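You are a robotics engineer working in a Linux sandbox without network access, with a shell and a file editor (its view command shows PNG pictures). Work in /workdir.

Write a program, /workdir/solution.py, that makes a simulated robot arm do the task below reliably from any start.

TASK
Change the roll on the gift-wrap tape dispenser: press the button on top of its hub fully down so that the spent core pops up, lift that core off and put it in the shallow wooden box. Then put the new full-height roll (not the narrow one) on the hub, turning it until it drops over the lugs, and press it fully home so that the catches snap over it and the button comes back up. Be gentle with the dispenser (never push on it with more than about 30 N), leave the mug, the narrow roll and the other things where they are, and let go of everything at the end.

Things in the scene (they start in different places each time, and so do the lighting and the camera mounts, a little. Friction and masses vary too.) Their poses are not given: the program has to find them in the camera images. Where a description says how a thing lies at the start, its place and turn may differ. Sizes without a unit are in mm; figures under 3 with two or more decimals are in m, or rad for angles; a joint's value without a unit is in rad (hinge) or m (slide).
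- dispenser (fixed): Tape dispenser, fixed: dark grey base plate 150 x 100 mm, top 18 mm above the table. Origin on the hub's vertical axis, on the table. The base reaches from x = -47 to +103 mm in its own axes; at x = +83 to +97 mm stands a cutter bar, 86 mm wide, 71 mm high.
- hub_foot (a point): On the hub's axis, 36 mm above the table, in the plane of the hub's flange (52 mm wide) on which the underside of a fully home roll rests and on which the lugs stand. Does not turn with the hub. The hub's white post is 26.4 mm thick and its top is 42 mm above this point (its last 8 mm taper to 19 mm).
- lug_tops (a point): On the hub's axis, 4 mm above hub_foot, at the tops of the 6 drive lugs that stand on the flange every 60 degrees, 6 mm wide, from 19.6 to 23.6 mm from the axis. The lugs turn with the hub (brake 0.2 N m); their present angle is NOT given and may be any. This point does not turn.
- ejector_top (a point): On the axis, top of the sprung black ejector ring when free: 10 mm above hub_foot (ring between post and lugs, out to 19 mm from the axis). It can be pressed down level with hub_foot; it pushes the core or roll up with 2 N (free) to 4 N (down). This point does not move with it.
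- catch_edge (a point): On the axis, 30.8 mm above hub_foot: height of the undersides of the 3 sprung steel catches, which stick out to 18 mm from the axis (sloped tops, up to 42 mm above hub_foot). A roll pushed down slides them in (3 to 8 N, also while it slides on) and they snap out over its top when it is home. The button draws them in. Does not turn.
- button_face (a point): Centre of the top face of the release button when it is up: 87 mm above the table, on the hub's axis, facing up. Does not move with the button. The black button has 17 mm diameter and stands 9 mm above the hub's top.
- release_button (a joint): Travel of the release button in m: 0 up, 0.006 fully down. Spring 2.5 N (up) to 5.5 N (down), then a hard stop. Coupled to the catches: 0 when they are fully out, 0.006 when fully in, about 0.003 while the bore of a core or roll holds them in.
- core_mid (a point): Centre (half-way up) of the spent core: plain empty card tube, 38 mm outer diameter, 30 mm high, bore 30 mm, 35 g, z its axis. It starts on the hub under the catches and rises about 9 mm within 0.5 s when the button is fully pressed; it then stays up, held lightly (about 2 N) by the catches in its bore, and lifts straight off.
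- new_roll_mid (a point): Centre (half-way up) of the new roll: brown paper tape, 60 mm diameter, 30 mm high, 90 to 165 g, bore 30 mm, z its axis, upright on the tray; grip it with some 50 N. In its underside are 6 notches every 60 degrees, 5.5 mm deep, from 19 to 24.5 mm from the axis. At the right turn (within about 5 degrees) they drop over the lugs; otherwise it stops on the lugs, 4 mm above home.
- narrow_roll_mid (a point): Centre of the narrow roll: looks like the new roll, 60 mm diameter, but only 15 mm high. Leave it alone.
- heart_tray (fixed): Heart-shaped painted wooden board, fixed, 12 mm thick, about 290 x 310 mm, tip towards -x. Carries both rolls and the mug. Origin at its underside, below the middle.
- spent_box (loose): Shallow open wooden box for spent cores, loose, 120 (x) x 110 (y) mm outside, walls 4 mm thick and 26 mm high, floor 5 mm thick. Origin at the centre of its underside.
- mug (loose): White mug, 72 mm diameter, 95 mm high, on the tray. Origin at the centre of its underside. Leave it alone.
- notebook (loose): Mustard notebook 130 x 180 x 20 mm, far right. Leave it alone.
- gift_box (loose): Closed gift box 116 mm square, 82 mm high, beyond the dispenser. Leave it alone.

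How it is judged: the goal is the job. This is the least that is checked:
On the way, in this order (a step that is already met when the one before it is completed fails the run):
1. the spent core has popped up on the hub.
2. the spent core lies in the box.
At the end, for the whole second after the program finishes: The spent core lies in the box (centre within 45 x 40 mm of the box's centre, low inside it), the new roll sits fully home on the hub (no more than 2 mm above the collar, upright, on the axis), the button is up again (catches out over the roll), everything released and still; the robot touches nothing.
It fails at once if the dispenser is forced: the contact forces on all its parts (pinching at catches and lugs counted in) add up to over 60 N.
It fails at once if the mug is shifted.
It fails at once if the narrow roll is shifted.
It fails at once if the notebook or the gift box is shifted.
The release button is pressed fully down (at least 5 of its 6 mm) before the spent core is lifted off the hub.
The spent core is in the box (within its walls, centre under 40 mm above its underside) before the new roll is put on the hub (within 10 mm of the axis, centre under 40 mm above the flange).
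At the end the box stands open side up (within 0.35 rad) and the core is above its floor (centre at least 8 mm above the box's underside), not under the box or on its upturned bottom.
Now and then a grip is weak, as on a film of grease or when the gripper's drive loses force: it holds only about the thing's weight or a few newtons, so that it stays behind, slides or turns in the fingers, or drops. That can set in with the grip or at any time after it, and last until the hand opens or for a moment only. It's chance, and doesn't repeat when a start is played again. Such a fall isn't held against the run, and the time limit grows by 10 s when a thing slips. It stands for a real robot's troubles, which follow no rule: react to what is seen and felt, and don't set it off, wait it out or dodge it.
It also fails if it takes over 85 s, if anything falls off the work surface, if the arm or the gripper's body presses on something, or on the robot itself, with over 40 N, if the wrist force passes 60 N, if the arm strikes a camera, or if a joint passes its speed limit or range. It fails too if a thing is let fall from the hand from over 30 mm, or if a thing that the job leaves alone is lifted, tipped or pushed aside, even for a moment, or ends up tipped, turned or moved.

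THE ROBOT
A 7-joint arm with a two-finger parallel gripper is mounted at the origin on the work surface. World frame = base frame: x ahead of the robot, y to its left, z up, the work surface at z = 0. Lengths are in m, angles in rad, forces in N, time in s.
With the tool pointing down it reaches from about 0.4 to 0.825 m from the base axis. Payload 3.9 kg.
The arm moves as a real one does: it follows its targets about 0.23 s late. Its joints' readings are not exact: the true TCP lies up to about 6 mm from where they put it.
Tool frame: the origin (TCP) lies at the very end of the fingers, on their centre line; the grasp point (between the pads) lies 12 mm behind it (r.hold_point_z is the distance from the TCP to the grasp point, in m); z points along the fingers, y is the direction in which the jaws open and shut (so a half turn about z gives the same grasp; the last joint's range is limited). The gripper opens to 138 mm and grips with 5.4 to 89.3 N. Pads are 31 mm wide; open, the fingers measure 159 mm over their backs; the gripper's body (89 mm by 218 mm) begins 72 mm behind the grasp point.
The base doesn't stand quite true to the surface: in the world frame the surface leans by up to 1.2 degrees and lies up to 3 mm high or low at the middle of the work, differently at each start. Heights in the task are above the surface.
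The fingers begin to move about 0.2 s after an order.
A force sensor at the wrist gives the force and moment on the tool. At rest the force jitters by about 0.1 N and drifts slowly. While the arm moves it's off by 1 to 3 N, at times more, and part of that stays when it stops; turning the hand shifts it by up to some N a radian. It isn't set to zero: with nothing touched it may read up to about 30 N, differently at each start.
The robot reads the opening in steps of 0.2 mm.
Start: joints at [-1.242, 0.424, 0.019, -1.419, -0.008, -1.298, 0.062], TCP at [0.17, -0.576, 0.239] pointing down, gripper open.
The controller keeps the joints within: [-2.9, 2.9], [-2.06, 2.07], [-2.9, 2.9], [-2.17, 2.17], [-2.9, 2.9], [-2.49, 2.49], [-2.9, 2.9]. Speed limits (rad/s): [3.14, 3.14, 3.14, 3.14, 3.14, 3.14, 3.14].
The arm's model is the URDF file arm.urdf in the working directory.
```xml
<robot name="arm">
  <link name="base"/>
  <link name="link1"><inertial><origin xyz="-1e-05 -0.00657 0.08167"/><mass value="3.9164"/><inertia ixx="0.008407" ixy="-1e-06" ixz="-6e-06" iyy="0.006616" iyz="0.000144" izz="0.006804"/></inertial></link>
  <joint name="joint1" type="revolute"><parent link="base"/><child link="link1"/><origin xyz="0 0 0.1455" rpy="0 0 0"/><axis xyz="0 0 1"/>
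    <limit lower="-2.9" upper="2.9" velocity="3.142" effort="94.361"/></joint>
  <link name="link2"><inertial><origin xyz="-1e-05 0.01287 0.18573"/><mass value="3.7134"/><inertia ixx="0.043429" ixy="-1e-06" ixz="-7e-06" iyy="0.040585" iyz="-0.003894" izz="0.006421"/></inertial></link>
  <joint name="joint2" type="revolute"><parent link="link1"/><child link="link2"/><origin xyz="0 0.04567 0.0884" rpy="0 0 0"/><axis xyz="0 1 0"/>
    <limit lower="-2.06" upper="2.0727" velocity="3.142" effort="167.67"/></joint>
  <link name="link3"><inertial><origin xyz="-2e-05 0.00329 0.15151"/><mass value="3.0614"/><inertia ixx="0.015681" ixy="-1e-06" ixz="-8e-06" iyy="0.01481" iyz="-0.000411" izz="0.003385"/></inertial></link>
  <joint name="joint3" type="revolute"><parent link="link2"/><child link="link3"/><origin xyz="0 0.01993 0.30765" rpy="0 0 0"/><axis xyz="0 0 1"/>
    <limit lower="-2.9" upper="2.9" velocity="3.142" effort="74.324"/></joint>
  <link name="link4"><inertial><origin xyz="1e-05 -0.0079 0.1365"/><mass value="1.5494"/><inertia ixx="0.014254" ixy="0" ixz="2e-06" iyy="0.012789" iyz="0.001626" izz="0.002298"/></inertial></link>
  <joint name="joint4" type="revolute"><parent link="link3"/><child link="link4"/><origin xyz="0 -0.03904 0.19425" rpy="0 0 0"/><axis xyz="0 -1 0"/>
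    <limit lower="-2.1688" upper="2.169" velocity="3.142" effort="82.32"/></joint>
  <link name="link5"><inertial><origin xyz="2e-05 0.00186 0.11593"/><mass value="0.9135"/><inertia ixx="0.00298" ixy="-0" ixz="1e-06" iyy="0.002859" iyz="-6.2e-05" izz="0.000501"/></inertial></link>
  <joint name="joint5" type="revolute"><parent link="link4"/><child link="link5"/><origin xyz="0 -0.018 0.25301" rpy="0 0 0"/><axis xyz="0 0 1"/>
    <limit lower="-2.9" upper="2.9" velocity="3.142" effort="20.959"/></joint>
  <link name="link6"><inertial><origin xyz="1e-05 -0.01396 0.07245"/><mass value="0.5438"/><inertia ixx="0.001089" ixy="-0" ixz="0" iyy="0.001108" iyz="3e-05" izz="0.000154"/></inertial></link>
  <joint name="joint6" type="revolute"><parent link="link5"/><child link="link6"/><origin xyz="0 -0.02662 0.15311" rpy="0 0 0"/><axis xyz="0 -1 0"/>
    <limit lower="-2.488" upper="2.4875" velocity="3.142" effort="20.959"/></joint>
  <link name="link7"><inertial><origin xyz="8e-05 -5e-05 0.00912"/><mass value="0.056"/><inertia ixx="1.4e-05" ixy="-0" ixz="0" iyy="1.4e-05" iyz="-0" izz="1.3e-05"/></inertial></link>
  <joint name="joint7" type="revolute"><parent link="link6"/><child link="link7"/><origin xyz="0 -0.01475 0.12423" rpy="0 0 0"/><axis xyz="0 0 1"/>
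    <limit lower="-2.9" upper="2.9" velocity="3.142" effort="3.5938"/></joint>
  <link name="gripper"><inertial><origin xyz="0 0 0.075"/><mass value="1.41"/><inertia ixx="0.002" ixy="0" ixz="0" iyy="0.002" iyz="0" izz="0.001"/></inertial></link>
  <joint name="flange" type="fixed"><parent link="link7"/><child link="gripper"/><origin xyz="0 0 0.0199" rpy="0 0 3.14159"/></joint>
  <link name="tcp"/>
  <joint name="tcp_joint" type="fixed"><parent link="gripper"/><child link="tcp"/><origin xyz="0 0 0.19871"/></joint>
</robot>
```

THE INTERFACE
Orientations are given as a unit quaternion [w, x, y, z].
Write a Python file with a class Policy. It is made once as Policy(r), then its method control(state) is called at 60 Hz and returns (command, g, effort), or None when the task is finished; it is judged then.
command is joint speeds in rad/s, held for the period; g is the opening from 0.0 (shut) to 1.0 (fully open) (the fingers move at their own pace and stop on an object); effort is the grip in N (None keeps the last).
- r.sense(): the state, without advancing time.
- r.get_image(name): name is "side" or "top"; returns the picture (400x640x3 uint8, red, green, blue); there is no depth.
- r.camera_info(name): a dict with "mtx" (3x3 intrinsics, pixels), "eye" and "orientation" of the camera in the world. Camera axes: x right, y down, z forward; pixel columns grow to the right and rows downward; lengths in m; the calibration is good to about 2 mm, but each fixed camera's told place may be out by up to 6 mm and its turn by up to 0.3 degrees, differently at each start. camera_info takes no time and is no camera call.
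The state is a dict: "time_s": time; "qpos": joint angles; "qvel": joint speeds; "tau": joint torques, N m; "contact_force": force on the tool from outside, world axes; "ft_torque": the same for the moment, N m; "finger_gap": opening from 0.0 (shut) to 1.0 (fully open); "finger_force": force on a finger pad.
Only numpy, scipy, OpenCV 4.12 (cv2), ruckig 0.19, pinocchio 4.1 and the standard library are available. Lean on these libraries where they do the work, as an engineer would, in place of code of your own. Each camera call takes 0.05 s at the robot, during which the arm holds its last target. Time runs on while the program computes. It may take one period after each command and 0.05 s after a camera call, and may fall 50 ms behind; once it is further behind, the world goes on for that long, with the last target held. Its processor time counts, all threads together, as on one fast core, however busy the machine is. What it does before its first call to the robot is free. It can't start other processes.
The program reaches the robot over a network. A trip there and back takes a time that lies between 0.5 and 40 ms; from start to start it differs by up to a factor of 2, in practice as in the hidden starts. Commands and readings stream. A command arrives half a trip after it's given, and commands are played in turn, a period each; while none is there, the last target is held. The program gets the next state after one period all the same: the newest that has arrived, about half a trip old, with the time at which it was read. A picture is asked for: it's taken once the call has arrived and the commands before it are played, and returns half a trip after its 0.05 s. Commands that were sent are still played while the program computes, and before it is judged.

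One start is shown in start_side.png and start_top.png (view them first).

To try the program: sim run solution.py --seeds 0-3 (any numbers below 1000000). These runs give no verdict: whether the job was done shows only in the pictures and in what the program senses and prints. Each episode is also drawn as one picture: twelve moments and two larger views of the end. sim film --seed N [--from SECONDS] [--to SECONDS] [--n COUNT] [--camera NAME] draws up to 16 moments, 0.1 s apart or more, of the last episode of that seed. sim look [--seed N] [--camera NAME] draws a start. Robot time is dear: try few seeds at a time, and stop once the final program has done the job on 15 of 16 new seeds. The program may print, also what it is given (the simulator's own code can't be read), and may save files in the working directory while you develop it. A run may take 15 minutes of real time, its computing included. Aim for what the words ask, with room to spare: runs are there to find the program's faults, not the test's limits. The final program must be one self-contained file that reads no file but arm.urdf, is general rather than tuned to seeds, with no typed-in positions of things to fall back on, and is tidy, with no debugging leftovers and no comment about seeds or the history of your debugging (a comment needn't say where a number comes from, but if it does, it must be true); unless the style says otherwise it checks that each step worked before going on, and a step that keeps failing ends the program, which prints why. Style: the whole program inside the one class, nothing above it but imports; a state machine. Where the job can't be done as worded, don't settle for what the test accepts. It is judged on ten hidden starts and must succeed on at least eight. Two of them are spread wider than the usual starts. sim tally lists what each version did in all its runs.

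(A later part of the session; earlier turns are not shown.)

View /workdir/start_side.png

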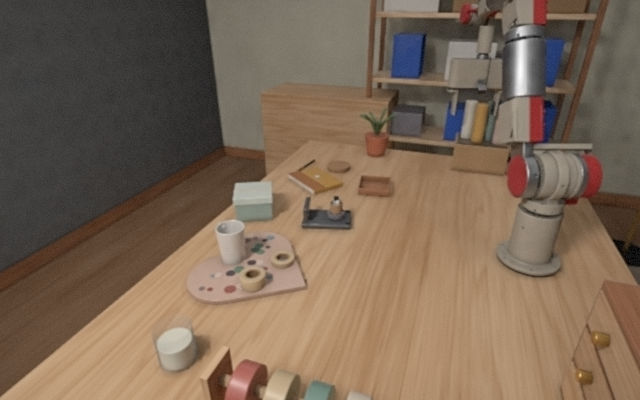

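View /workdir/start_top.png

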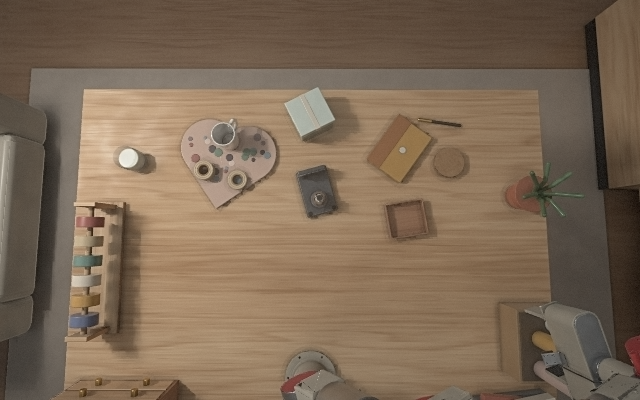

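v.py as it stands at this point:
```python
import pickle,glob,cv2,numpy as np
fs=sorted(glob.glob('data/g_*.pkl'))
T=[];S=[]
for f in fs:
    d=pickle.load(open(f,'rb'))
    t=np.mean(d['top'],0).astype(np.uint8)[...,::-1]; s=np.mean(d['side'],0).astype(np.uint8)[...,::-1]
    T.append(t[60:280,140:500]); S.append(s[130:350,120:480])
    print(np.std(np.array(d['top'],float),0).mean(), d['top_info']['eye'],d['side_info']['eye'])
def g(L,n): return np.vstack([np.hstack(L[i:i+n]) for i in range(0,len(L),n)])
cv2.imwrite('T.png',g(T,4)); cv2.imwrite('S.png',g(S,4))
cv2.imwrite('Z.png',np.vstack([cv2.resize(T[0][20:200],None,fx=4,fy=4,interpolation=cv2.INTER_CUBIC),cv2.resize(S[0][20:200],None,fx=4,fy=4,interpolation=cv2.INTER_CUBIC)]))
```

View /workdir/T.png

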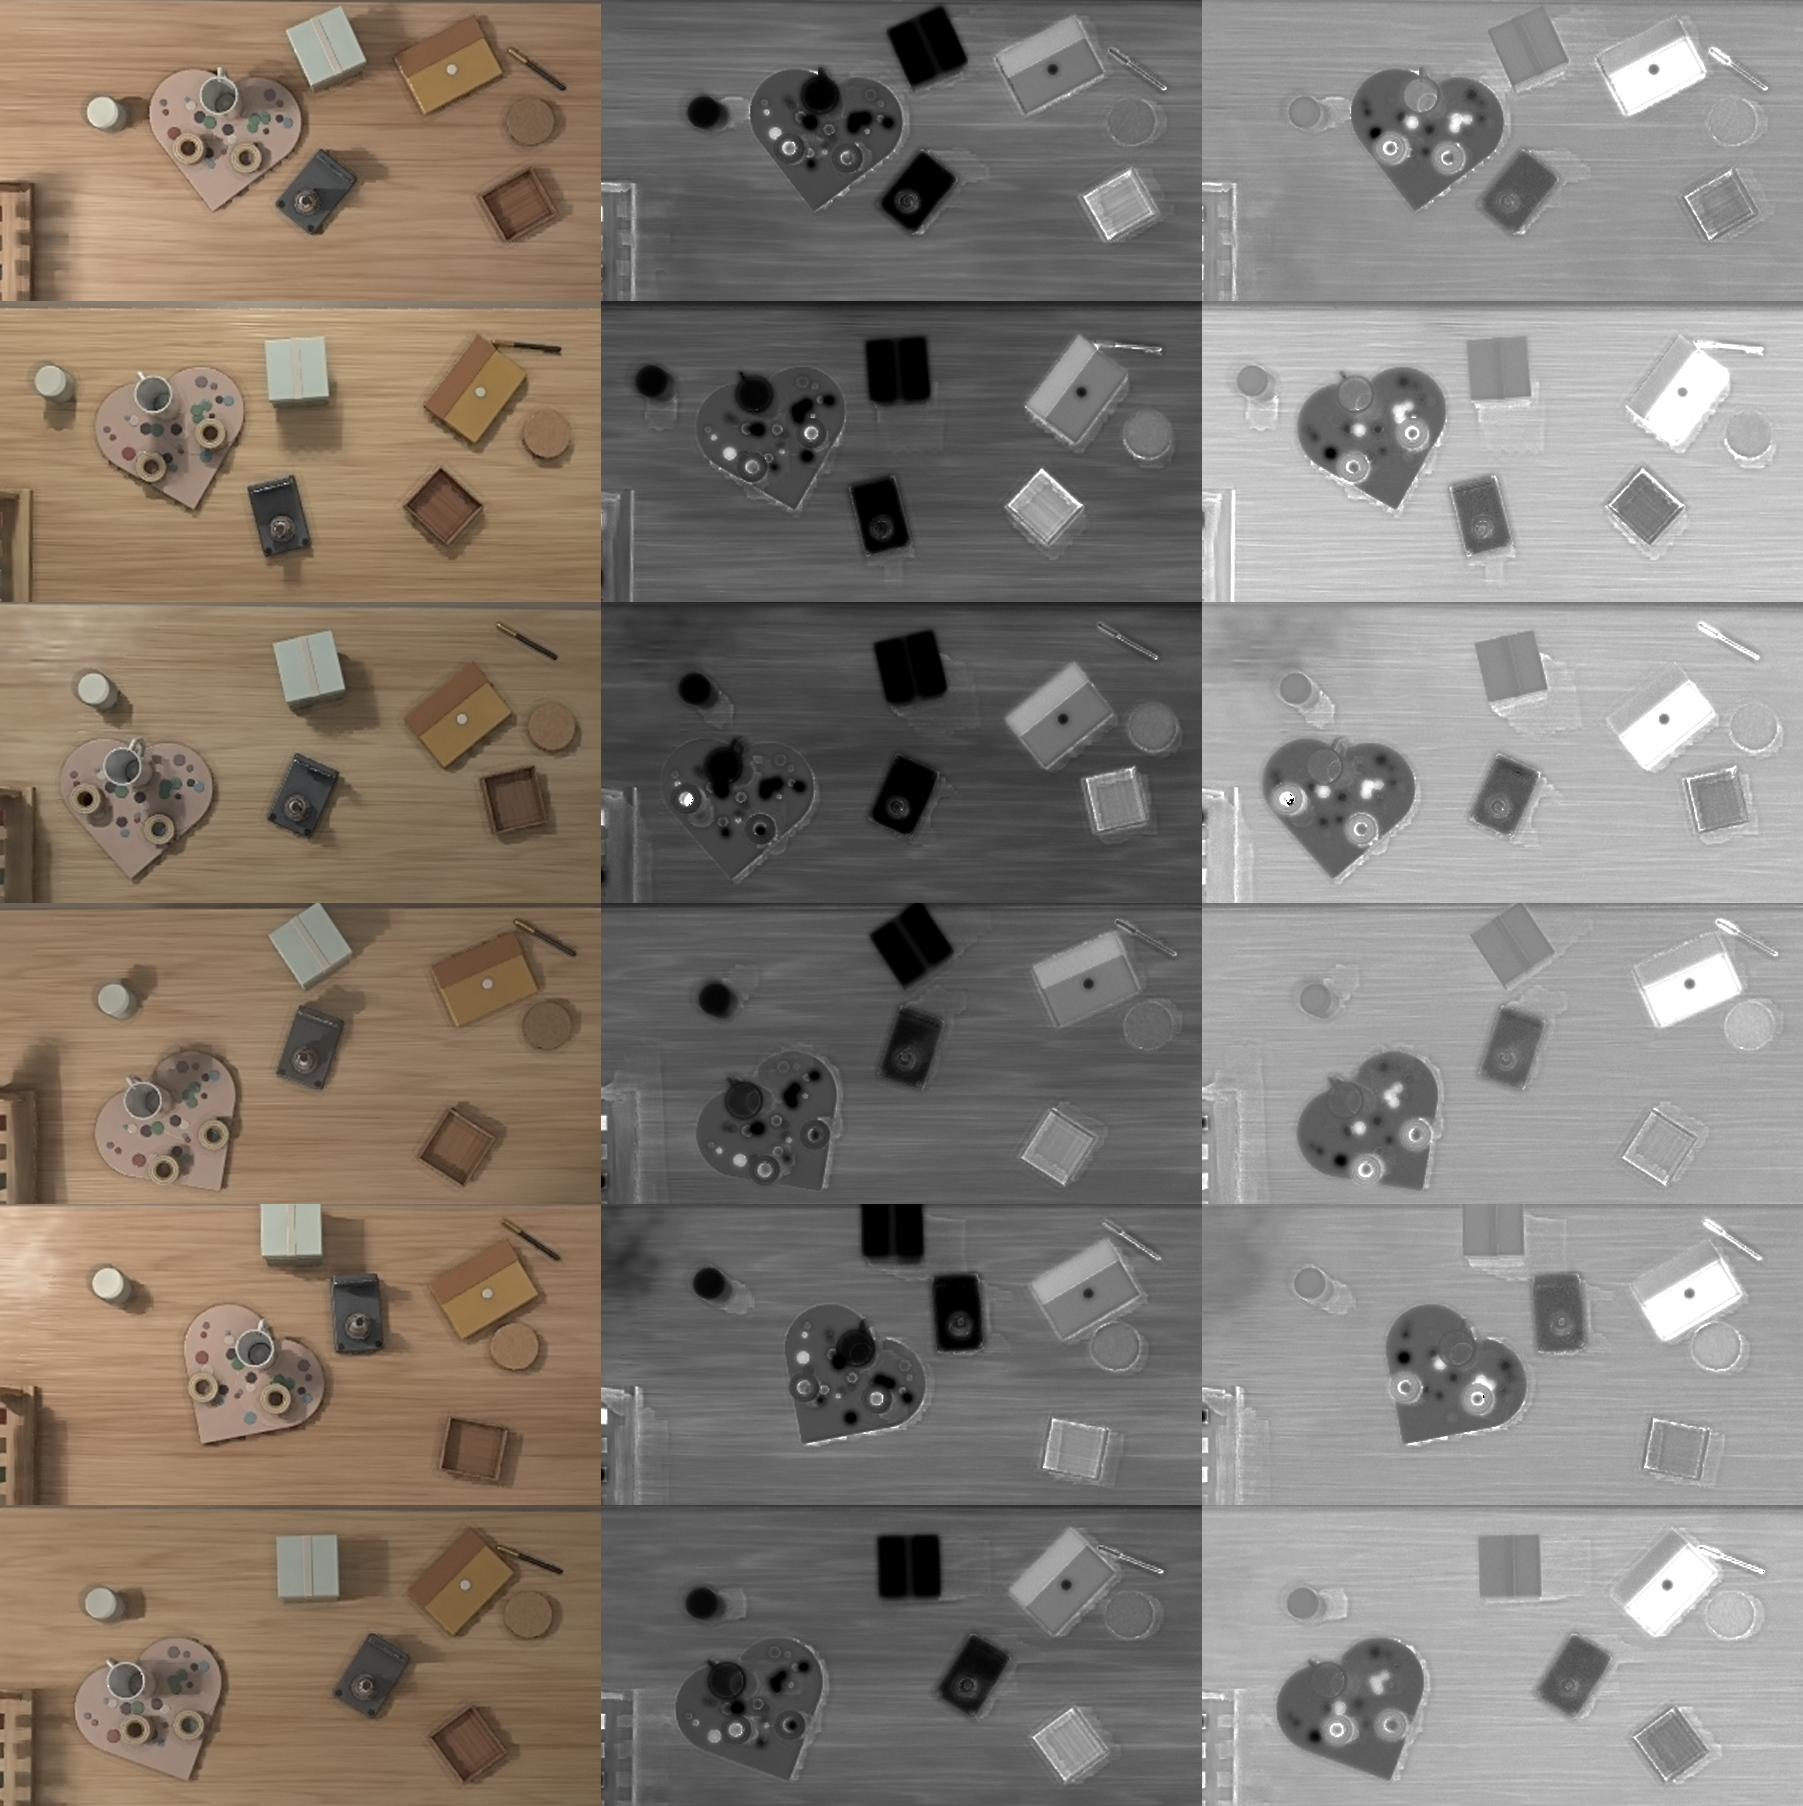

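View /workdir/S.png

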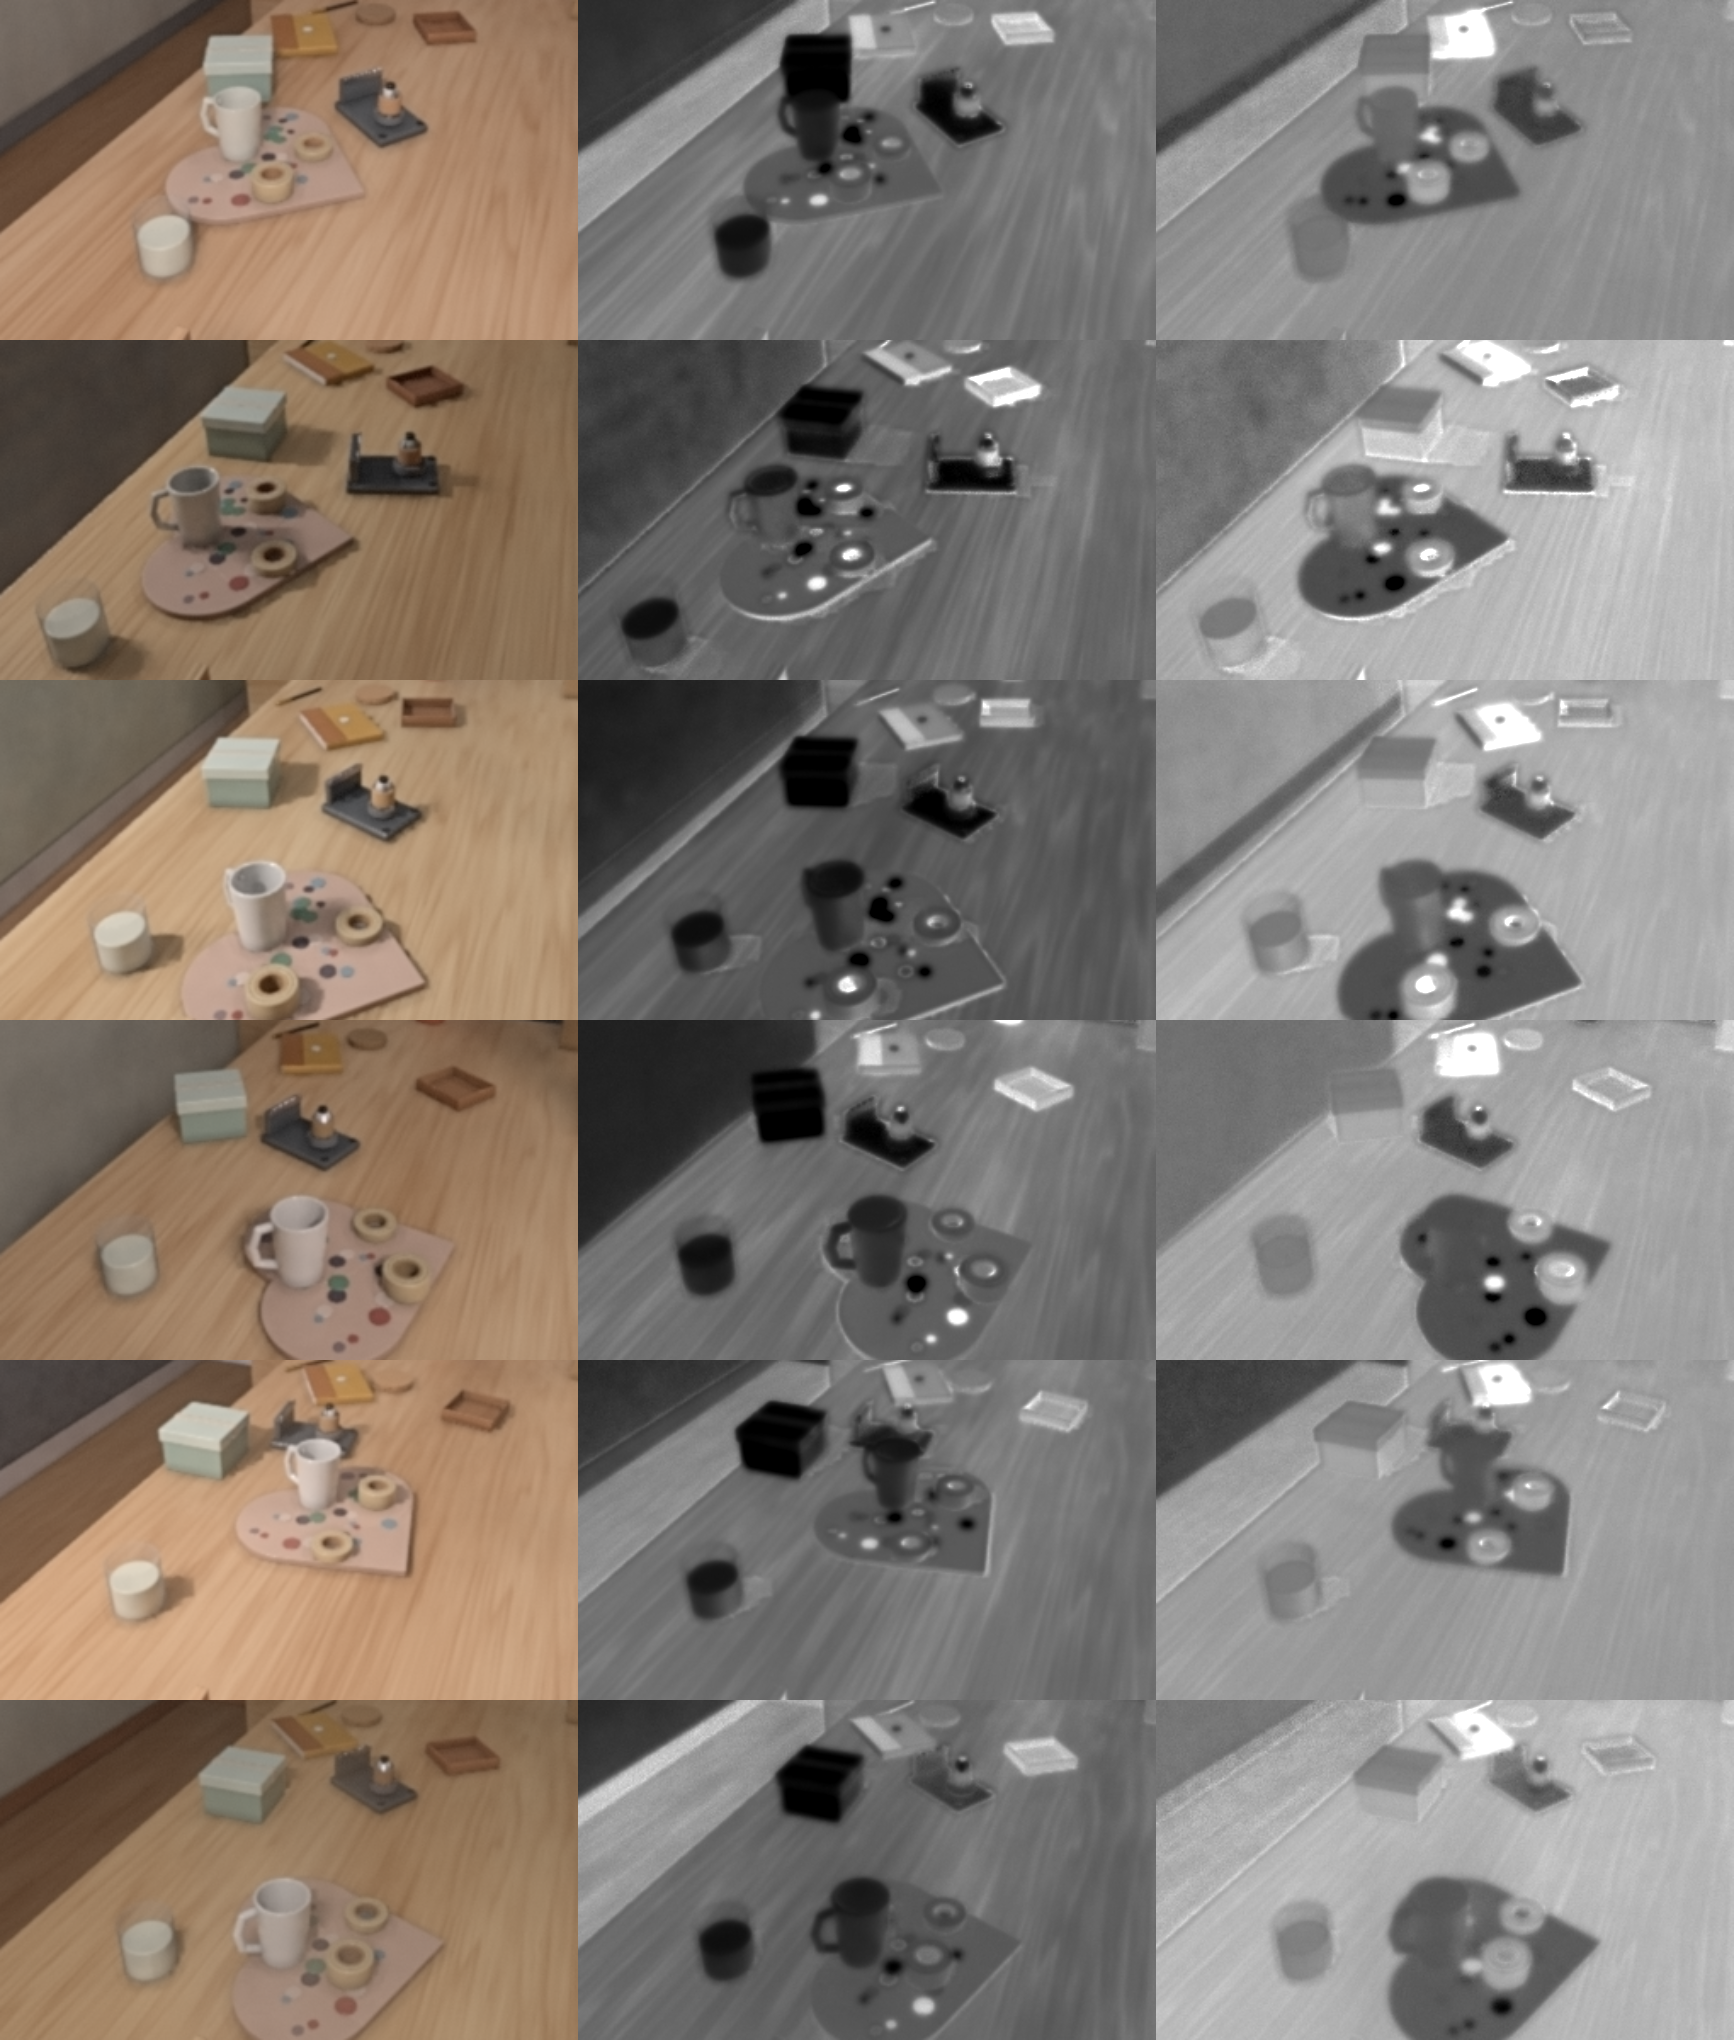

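```bash
cd /workdir; cat > vis_part.py <<'E'
    # ------------------------------------------------------------------ vision

    def _view(self, name):
        """A picture as brightness and two chroma maps, which shadows barely change."""
        info = self.r.camera_info(name)
        rgb = np.mean([self.r.get_image(name) for _ in range(2)], axis=0, dtype=np.float32)
        log = np.log(rgb + 2.0)
        red = log[..., 0] - log[..., 1]
        turn = Rotation.from_quat(info["orientation"], scalar_first=True).as_matrix()
        return {"log": log, "light": log[..., 1].copy(), "red": red,
                "yellow": log[..., 1] - log[..., 2] - 0.6 * red,
                "eye": np.asarray(info["eye"]), "lens": turn @ np.asarray(info["mtx"]).T}

    @staticmethod
    def _project(view, points):
        p = (points - view["eye"]) @ view["lens"]
        return (p[..., :2] / p[..., 2:]).astype(np.float32)

    def _plan(self, view, image, z):
        """The image resampled on the work area's grid, in the plane at height z."""
        points = np.dstack([self.grid, np.full(self.grid.shape[:2], z)])
        return cv2.remap(image, self._project(view, points), None, cv2.INTER_LINEAR,
                         borderMode=cv2.BORDER_REPLICATE)

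    def _ring_mean(self, plan, inner, outer):
        n = int(outer / self.CELL) + 1
        radius = np.hypot(*np.mgrid[-n:n + 1, -n:n + 1]) * self.CELL
        kernel = ((radius >= inner) & (radius <= outer)).astype(np.float32)
        return cv2.filter2D(plan, -1, kernel / kernel.sum())

    def _peak(self, score, allowed):
        score = np.where(allowed, score, -np.inf)
        cell = np.unravel_index(np.argmax(score), score.shape)
        return self.grid[cell].copy(), score[cell]

    def _distance(self, xy):
        return np.linalg.norm(self.grid - xy[:2], axis=2)

    def _blobs(self, mask, smooth):
        """The mask's regions as arrays of table points, largest first."""
        disc = cv2.getStructuringElement(cv2.MORPH_ELLIPSE, (smooth, smooth))
        mask = cv2.morphologyEx(ndimage.binary_fill_holes(mask).astype(np.uint8), cv2.MORPH_OPEN, disc)
        count, labels, stats, _ = cv2.connectedComponentsWithStats(mask)
        order = 1 + np.argsort(-stats[1:, cv2.CC_STAT_AREA])
        return [self.grid[labels == k] for k in order[:8]]

    def _find_rectangle(self, mask, size):
        """(x, y, yaw) of the region most like a filled rectangle of this size, or None."""
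        best, least = None, 0.05
        for points in self._blobs(mask, 7):
            centre, sides, degrees = cv2.minAreaRect((points * 1000).astype(np.float32))
            sides, yaw = np.array(sides) / 1000, np.radians(degrees)
            if sides[0] < sides[1]:
                sides, yaw = sides[::-1], yaw + np.pi / 2
            unfilled = max(0.0, 1 - len(points) * self.CELL ** 2 / max(sides.prod(), 1e-6))
            misfit = np.abs(sides - size).sum() + 0.05 * unfilled
            if misfit < least:
                best, least = np.array([centre[0] / 1000, centre[1] / 1000, yaw]), misfit
        return best

    @staticmethod
    def _cylinder(xy, radius, low, high):
        a = np.linspace(0, 2 * np.pi, 32, endpoint=False)
        return np.vstack([np.c_[xy[0] + radius * np.cos(a), xy[1] + radius * np.sin(a), np.full(32, z)]
                          for z in (low, high)])

    @staticmethod
    def _block(pose, size, height):
        corners = np.array([[x, y, z] for x in (-0.5, 0.5) for y in (-0.5, 0.5) for z in (0, 1)])
        return Rotation.from_euler("z", pose[2]).apply(corners * [*size, height]) + [pose[0], pose[1], 0]

    def _contrast(self, view, image, solid, shifts=((0, 0),), cap=0.12):
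        """How much higher the image is just inside a convex solid's outline than just
        outside it, for each of the shifts (in pixels) of that outline."""
        hull = cv2.convexHull(self._project(view, solid))[:, 0]
        hull = np.vstack([hull, hull[:1]])
        steps = np.diff(hull, axis=0)
        run = np.r_[0, np.cumsum(np.linalg.norm(steps, axis=1))]
        at = (np.arange(96) + 0.5) / 96 * run[-1]
        rim = np.c_[np.interp(at, run, hull[:, 0]), np.interp(at, run, hull[:, 1])]
        along = steps[np.searchsorted(run, at) - 1]
        out = along[:, ::-1] * [1, -1] / np.linalg.norm(along, axis=1, keepdims=True)
        rims = rim + np.asarray(shifts)[:, None]
        inside, outside = (cv2.remap(image, (rims + k * out).astype(np.float32), None, cv2.INTER_LINEAR,
                                     borderMode=cv2.BORDER_REPLICATE) for k in (-1.1, 1.1))
        return cap * np.tanh((inside - outside) / cap).mean(axis=1)

    @staticmethod
    def _maximise(score, start, steps):
        simplex = np.vstack([start, start + np.diag(steps)])
        return minimize(lambda p: -score(p), start, method="Nelder-Mead",
                        options={"initial_simplex": simplex, "xatol": 2e-4, "fatol": 1e-3, "maxfev": 120}).x

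    def _find_hub(self, top):
        """The hub's place, from the grey base plate and the end of it that the core is on."""
        red, light = self._plan(top, top["red"], 0.018), self._plan(top, top["light"], 0.018)
        grey = (red < np.median(red) - 0.11) & (light < np.median(light) - 0.1)
        pose = self._find_rectangle(grey, self.BASE_SIZE)
        if pose is None:
            return None
        greyness = -top["red"]
        pose = self._maximise(
            lambda p: self._contrast(top, greyness, self._block(p, self.BASE_SIZE, 0.018), cap=0.3)[0],
            pose, [0.003, 0.003, 0.04])
        warmth = self._ring_mean(self._plan(top, top["red"], 0.06), 0, 0.02)
        ends = [pose[:2] + k * self.HUB_OFFSET * np.array([np.cos(pose[2]), np.sin(pose[2])]) for k in (-1, 1)]
        return max(ends, key=lambda xy: warmth[self._distance(xy) < 0.004].mean())

    def _find_box(self, top):
        """(x, y, yaw) of the red-brown box."""
        brown = top["red"] - 0.5 * top["yellow"]
        plan = cv2.GaussianBlur(self._plan(top, brown, 0.02), (0, 0), 1.0)
        for step in (0.08, 0.11, 0.06, 0.14):
            pose = self._find_rectangle(plan > np.median(plan) + step, self.BOX_SIZE)
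            if pose is not None:
                return self._maximise(
                    lambda p: self._contrast(top, brown, self._block(p, self.BOX_SIZE, 0.026))[0],
                    pose, [0.003, 0.003, 0.04])
        return None

    def _find_tray(self, top, hub):
        """Mask of the grid cells on or at the edge of the pink tray."""
        yellow = cv2.GaussianBlur(self._plan(top, top["yellow"], self.TRAY_TOP), (0, 0), 1.0)
        red = self._plan(top, top["red"], self.TRAY_TOP)
        pink = (yellow < np.median(yellow) - 0.06) & (np.abs(red - np.median(red)) < 0.12)
        blobs = self._blobs(pink & (self._distance(hub) > 0.05), 7)
        if not blobs or len(blobs[0]) * self.CELL ** 2 < 0.02:
            return None
        cells = np.round((blobs[0] - self.grid[0, 0]) / self.CELL).astype(np.int32)[:, ::-1]
        mask = np.zeros(self.grid.shape[:2], np.uint8)
        return cv2.fillConvexPoly(mask, cv2.convexHull(np.ascontiguousarray(cells)), 1) > 0

    def _find_mug(self, top, tray):
        """The mug's place, from its white rim."""
        white = self._plan(top, top["light"] - 2 * top["red"], self.MUG_TOP)
        rim = self._ring_mean(white, 0.031, 0.037)
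        score = 2 * rim - self._ring_mean(white, 0.040, 0.046) - self._ring_mean(white, 0.022, 0.028)
        return self._peak(score, tray)[0]

    def _find_rolls(self, top, tray, mug):
        """Rough places of the two tan rings on the tray."""
        yellow, light = (self._plan(top, top[k], self.TRAY_TOP + 0.022) for k in ("yellow", "light"))
        yellow = np.minimum(yellow, np.median(yellow) + 0.03)
        bore = self._ring_mean(light, 0.018, 0.027) - self._ring_mean(light, 0, 0.012)
        score = self._ring_mean(yellow, 0.017, 0.028) - self._ring_mean(yellow, 0.034, 0.044) + 0.1 * np.tanh(2 * bore)
        allowed = tray & (self._distance(mug) > 0.06)
        first = self._peak(score, allowed)[0]
        return first, self._peak(score, allowed & (self._distance(first) > 0.055))[0]

    def _roll_height(self, side, xy):
        """Height of the roll on the tray near xy, from its outline in the side view."""
        shifts = np.mgrid[-7:7.1:0.5, -7:7.1:0.5].reshape(2, -1).T
        heights = np.arange(0.009, 0.040, 0.003)
        scores = []
        for h in heights:
            z = self.TRAY_TOP + h
            body = self._contrast(side, side["yellow"], self._cylinder(xy, 0.03, self.TRAY_TOP, z), shifts)
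            bore = self._contrast(side, side["red"], self._cylinder(xy, 0.015, z, z), shifts)
            scores.append(np.max(body + 0.5 * bore))
        return heights[np.argmax(scores)]

    def _refine_roll(self, top, xy, floor):
        """Place of an upright full-height roll, from the outer and inner edges of its top face."""
        z = floor + self.ROLL_HEIGHT
        dark = -top["light"]
        return self._maximise(
            lambda p: self._contrast(top, top["yellow"], self._cylinder(p, 0.03, floor, z))[0]
            + 0.5 * self._contrast(top, dark, self._cylinder(p, 0.015, z, z), cap=0.5)[0],
            xy, [0.002, 0.002])
E
cat > vt.py <<'E'
import pickle,glob,cv2,numpy as np,time,sys
from scipy import ndimage
from scipy.optimize import minimize
from scipy.spatial.transform import Rotation
src='''class P:
    CELL=0.002;BASE_SIZE=(0.15,0.1);BOX_SIZE=(0.12,0.11);HUB_OFFSET=0.028;TRAY_TOP=0.012;MUG_TOP=0.107;ROLL_HEIGHT=0.03
'''+open('vis_part.py').read()
exec(src)
class R:
    def __init__(s,d): s.d=d;s.i=0
    def camera_info(s,n): return s.d[n+'_info']
    def get_image(s,n): s.i+=1; return s.d[n][s.i%len(s.d[n])]
T=[]
for f in sorted(glob.glob('data/g_*.pkl')):
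    d=pickle.load(open(f,'rb')); p=P(); p.r=R(d)
    p.grid=np.dstack(np.mgrid[0.25:0.9:0.002,-0.6:0.65:0.002])
    t=time.process_time()
    top,side=p._view('top'),p._view('side')
    hub=p._find_hub(top); box=p._find_box(top); tray=p._find_tray(top,hub); mug=p._find_mug(top,tray)
    rs=p._find_rolls(top,tray,mug); hs=[p._roll_height(side,x) for x in rs]
    k=int(np.argmax(hs)); roll=p._refine_roll(top,rs[k],0.012)
    np.set_printoptions(precision=3,suppress=True)
    print(hub,box,roll,(roll-rs[k])*1000,np.array(hs),'mug %.3f nar %.3f'%(np.linalg.norm(mug-roll),np.linalg.norm(rs[1-k]-roll)),'%.2f'%(time.process_time()-t))
    im=cv2.resize(d['top'][0][...,::-1],None,fx=3,fy=3,interpolation=cv2.INTER_CUBIC)
    for s,c in ((p._cylinder(hub,.019,.066,.066),(0,0,255)),(p._block(box,p.BOX_SIZE,.026),(0,255,0)),(p._cylinder(mug,.036,.107,.107),(255,0,0)),(p._cylinder(roll,.03,.042,.042),(0,0,255)),(p._cylinder(rs[1-k],.03,.027,.027),(0,255,0))):
        cv2.polylines(im,[((cv2.convexHull(p._project(top,s))*3+1)*16).astype('i4')],True,c,1,cv2.LINE_AA,4)
    T.append(cv2.resize(im[330:810,400:1480],None,fx=.6,fy=.6,interpolation=cv2.INTER_AREA))
while len(T)%3: T.append(T[0]*0)
cv2.imwrite('T.png',np.vstack([np.hstack(T[i:i+3]) for i in range(0,len(T),3)][-6:]))
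E
OMP_NUM_THREADS=1 python3 vt.py
```

View /workdir/T.png

```text
[0.495 0.043] [ 0.493 -0.38   2.099] [0.604 0.27 ] [5.668 6.128] [0.015 0.03 ] mug 0.114 nar 0.114 0.65
[0.447 0.093] [ 0.487 -0.239  0.812] [0.633 0.228] [3.339 2.006] [0.027 0.015] mug 0.114 nar 0.132 0.58
[ 0.536 -0.088] [ 0.448 -0.406  2.97 ] [0.59  0.168] [2.486 2.388] [0.03  0.015] mug 0.112 nar 0.143 0.58
[ 0.552 -0.078] [ 0.568 -0.411  1.861] [0.557 0.319] [1.414 4.806] [0.03  0.015] mug 0.102 nar 0.137 0.51
[0.494 0.057] [ 0.503 -0.382  0.233] [0.531 0.316] [-2.52  -2.145] [0.015 0.021] mug 0.150 nar 0.085 0.55
[ 0.512 -0.114] [ 0.436 -0.354  2.79 ] [0.618 0.086] [1.999 1.761] [0.03  0.015] mug 0.115 nar 0.126 0.54
[0.547 0.053] [ 0.495 -0.294  1.005] [0.611 0.276] [1.471 0.426] [0.03  0.015] mug 0.103 nar 0.105 0.56
[0.584 0.046] [ 0.416 -0.263  2.566] [0.369 0.319] [-0.947 -0.602] [0.03  0.015] mug 0.137 nar 0.118 0.55
[0.465 0.001] [ 0.395 -0.336  1.732] [0.506 0.217] [0.37  3.376] [0.03  0.015] mug 0.089 nar 0.099 0.58
[ 0.659 -0.062] [ 0.409 -0.291  1.382] [0.509 0.097] [-2.658  2.929] [0.03  0.015] mug 0.099 nar 0.147 0.56
[ 0.535 -0.073] [ 0.42  -0.293  0.636] [0.451 0.377] [0.873 2.609] [0.027 0.018] mug 0.093 nar 0.103 0.54
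[0.455 0.063] [ 0.434 -0.435  1.047] [0.568 0.261] [2.458 2.557] [0.03  0.015] mug 0.102 nar 0.088 0.56
[0.458 0.014] [ 0.628 -0.24   2.818] [0.654 0.231] [1.744 1.199] [0.027 0.012] mug 0.113 nar 0.118 0.57
[0.556 0.1  ] [ 0.533 -0.247  0.265] [0.674 0.516] [-4.462  0.36 ] [0.012 0.036] mug 0.143 nar 0.232 0.55
[ 0.575 -0.093] [ 0.462 -0.28   3.022] [0.605 0.157] [-7.152 -9.036] [0.03  0.012] mug 0.100 nar 0.167 0.55
[0.429 0.016] [ 0.379 -0.249  2.489] [0.518 0.283] [1.826 0.556] [0.027 0.012] mug 0.110 nar 0.109 0.54
```

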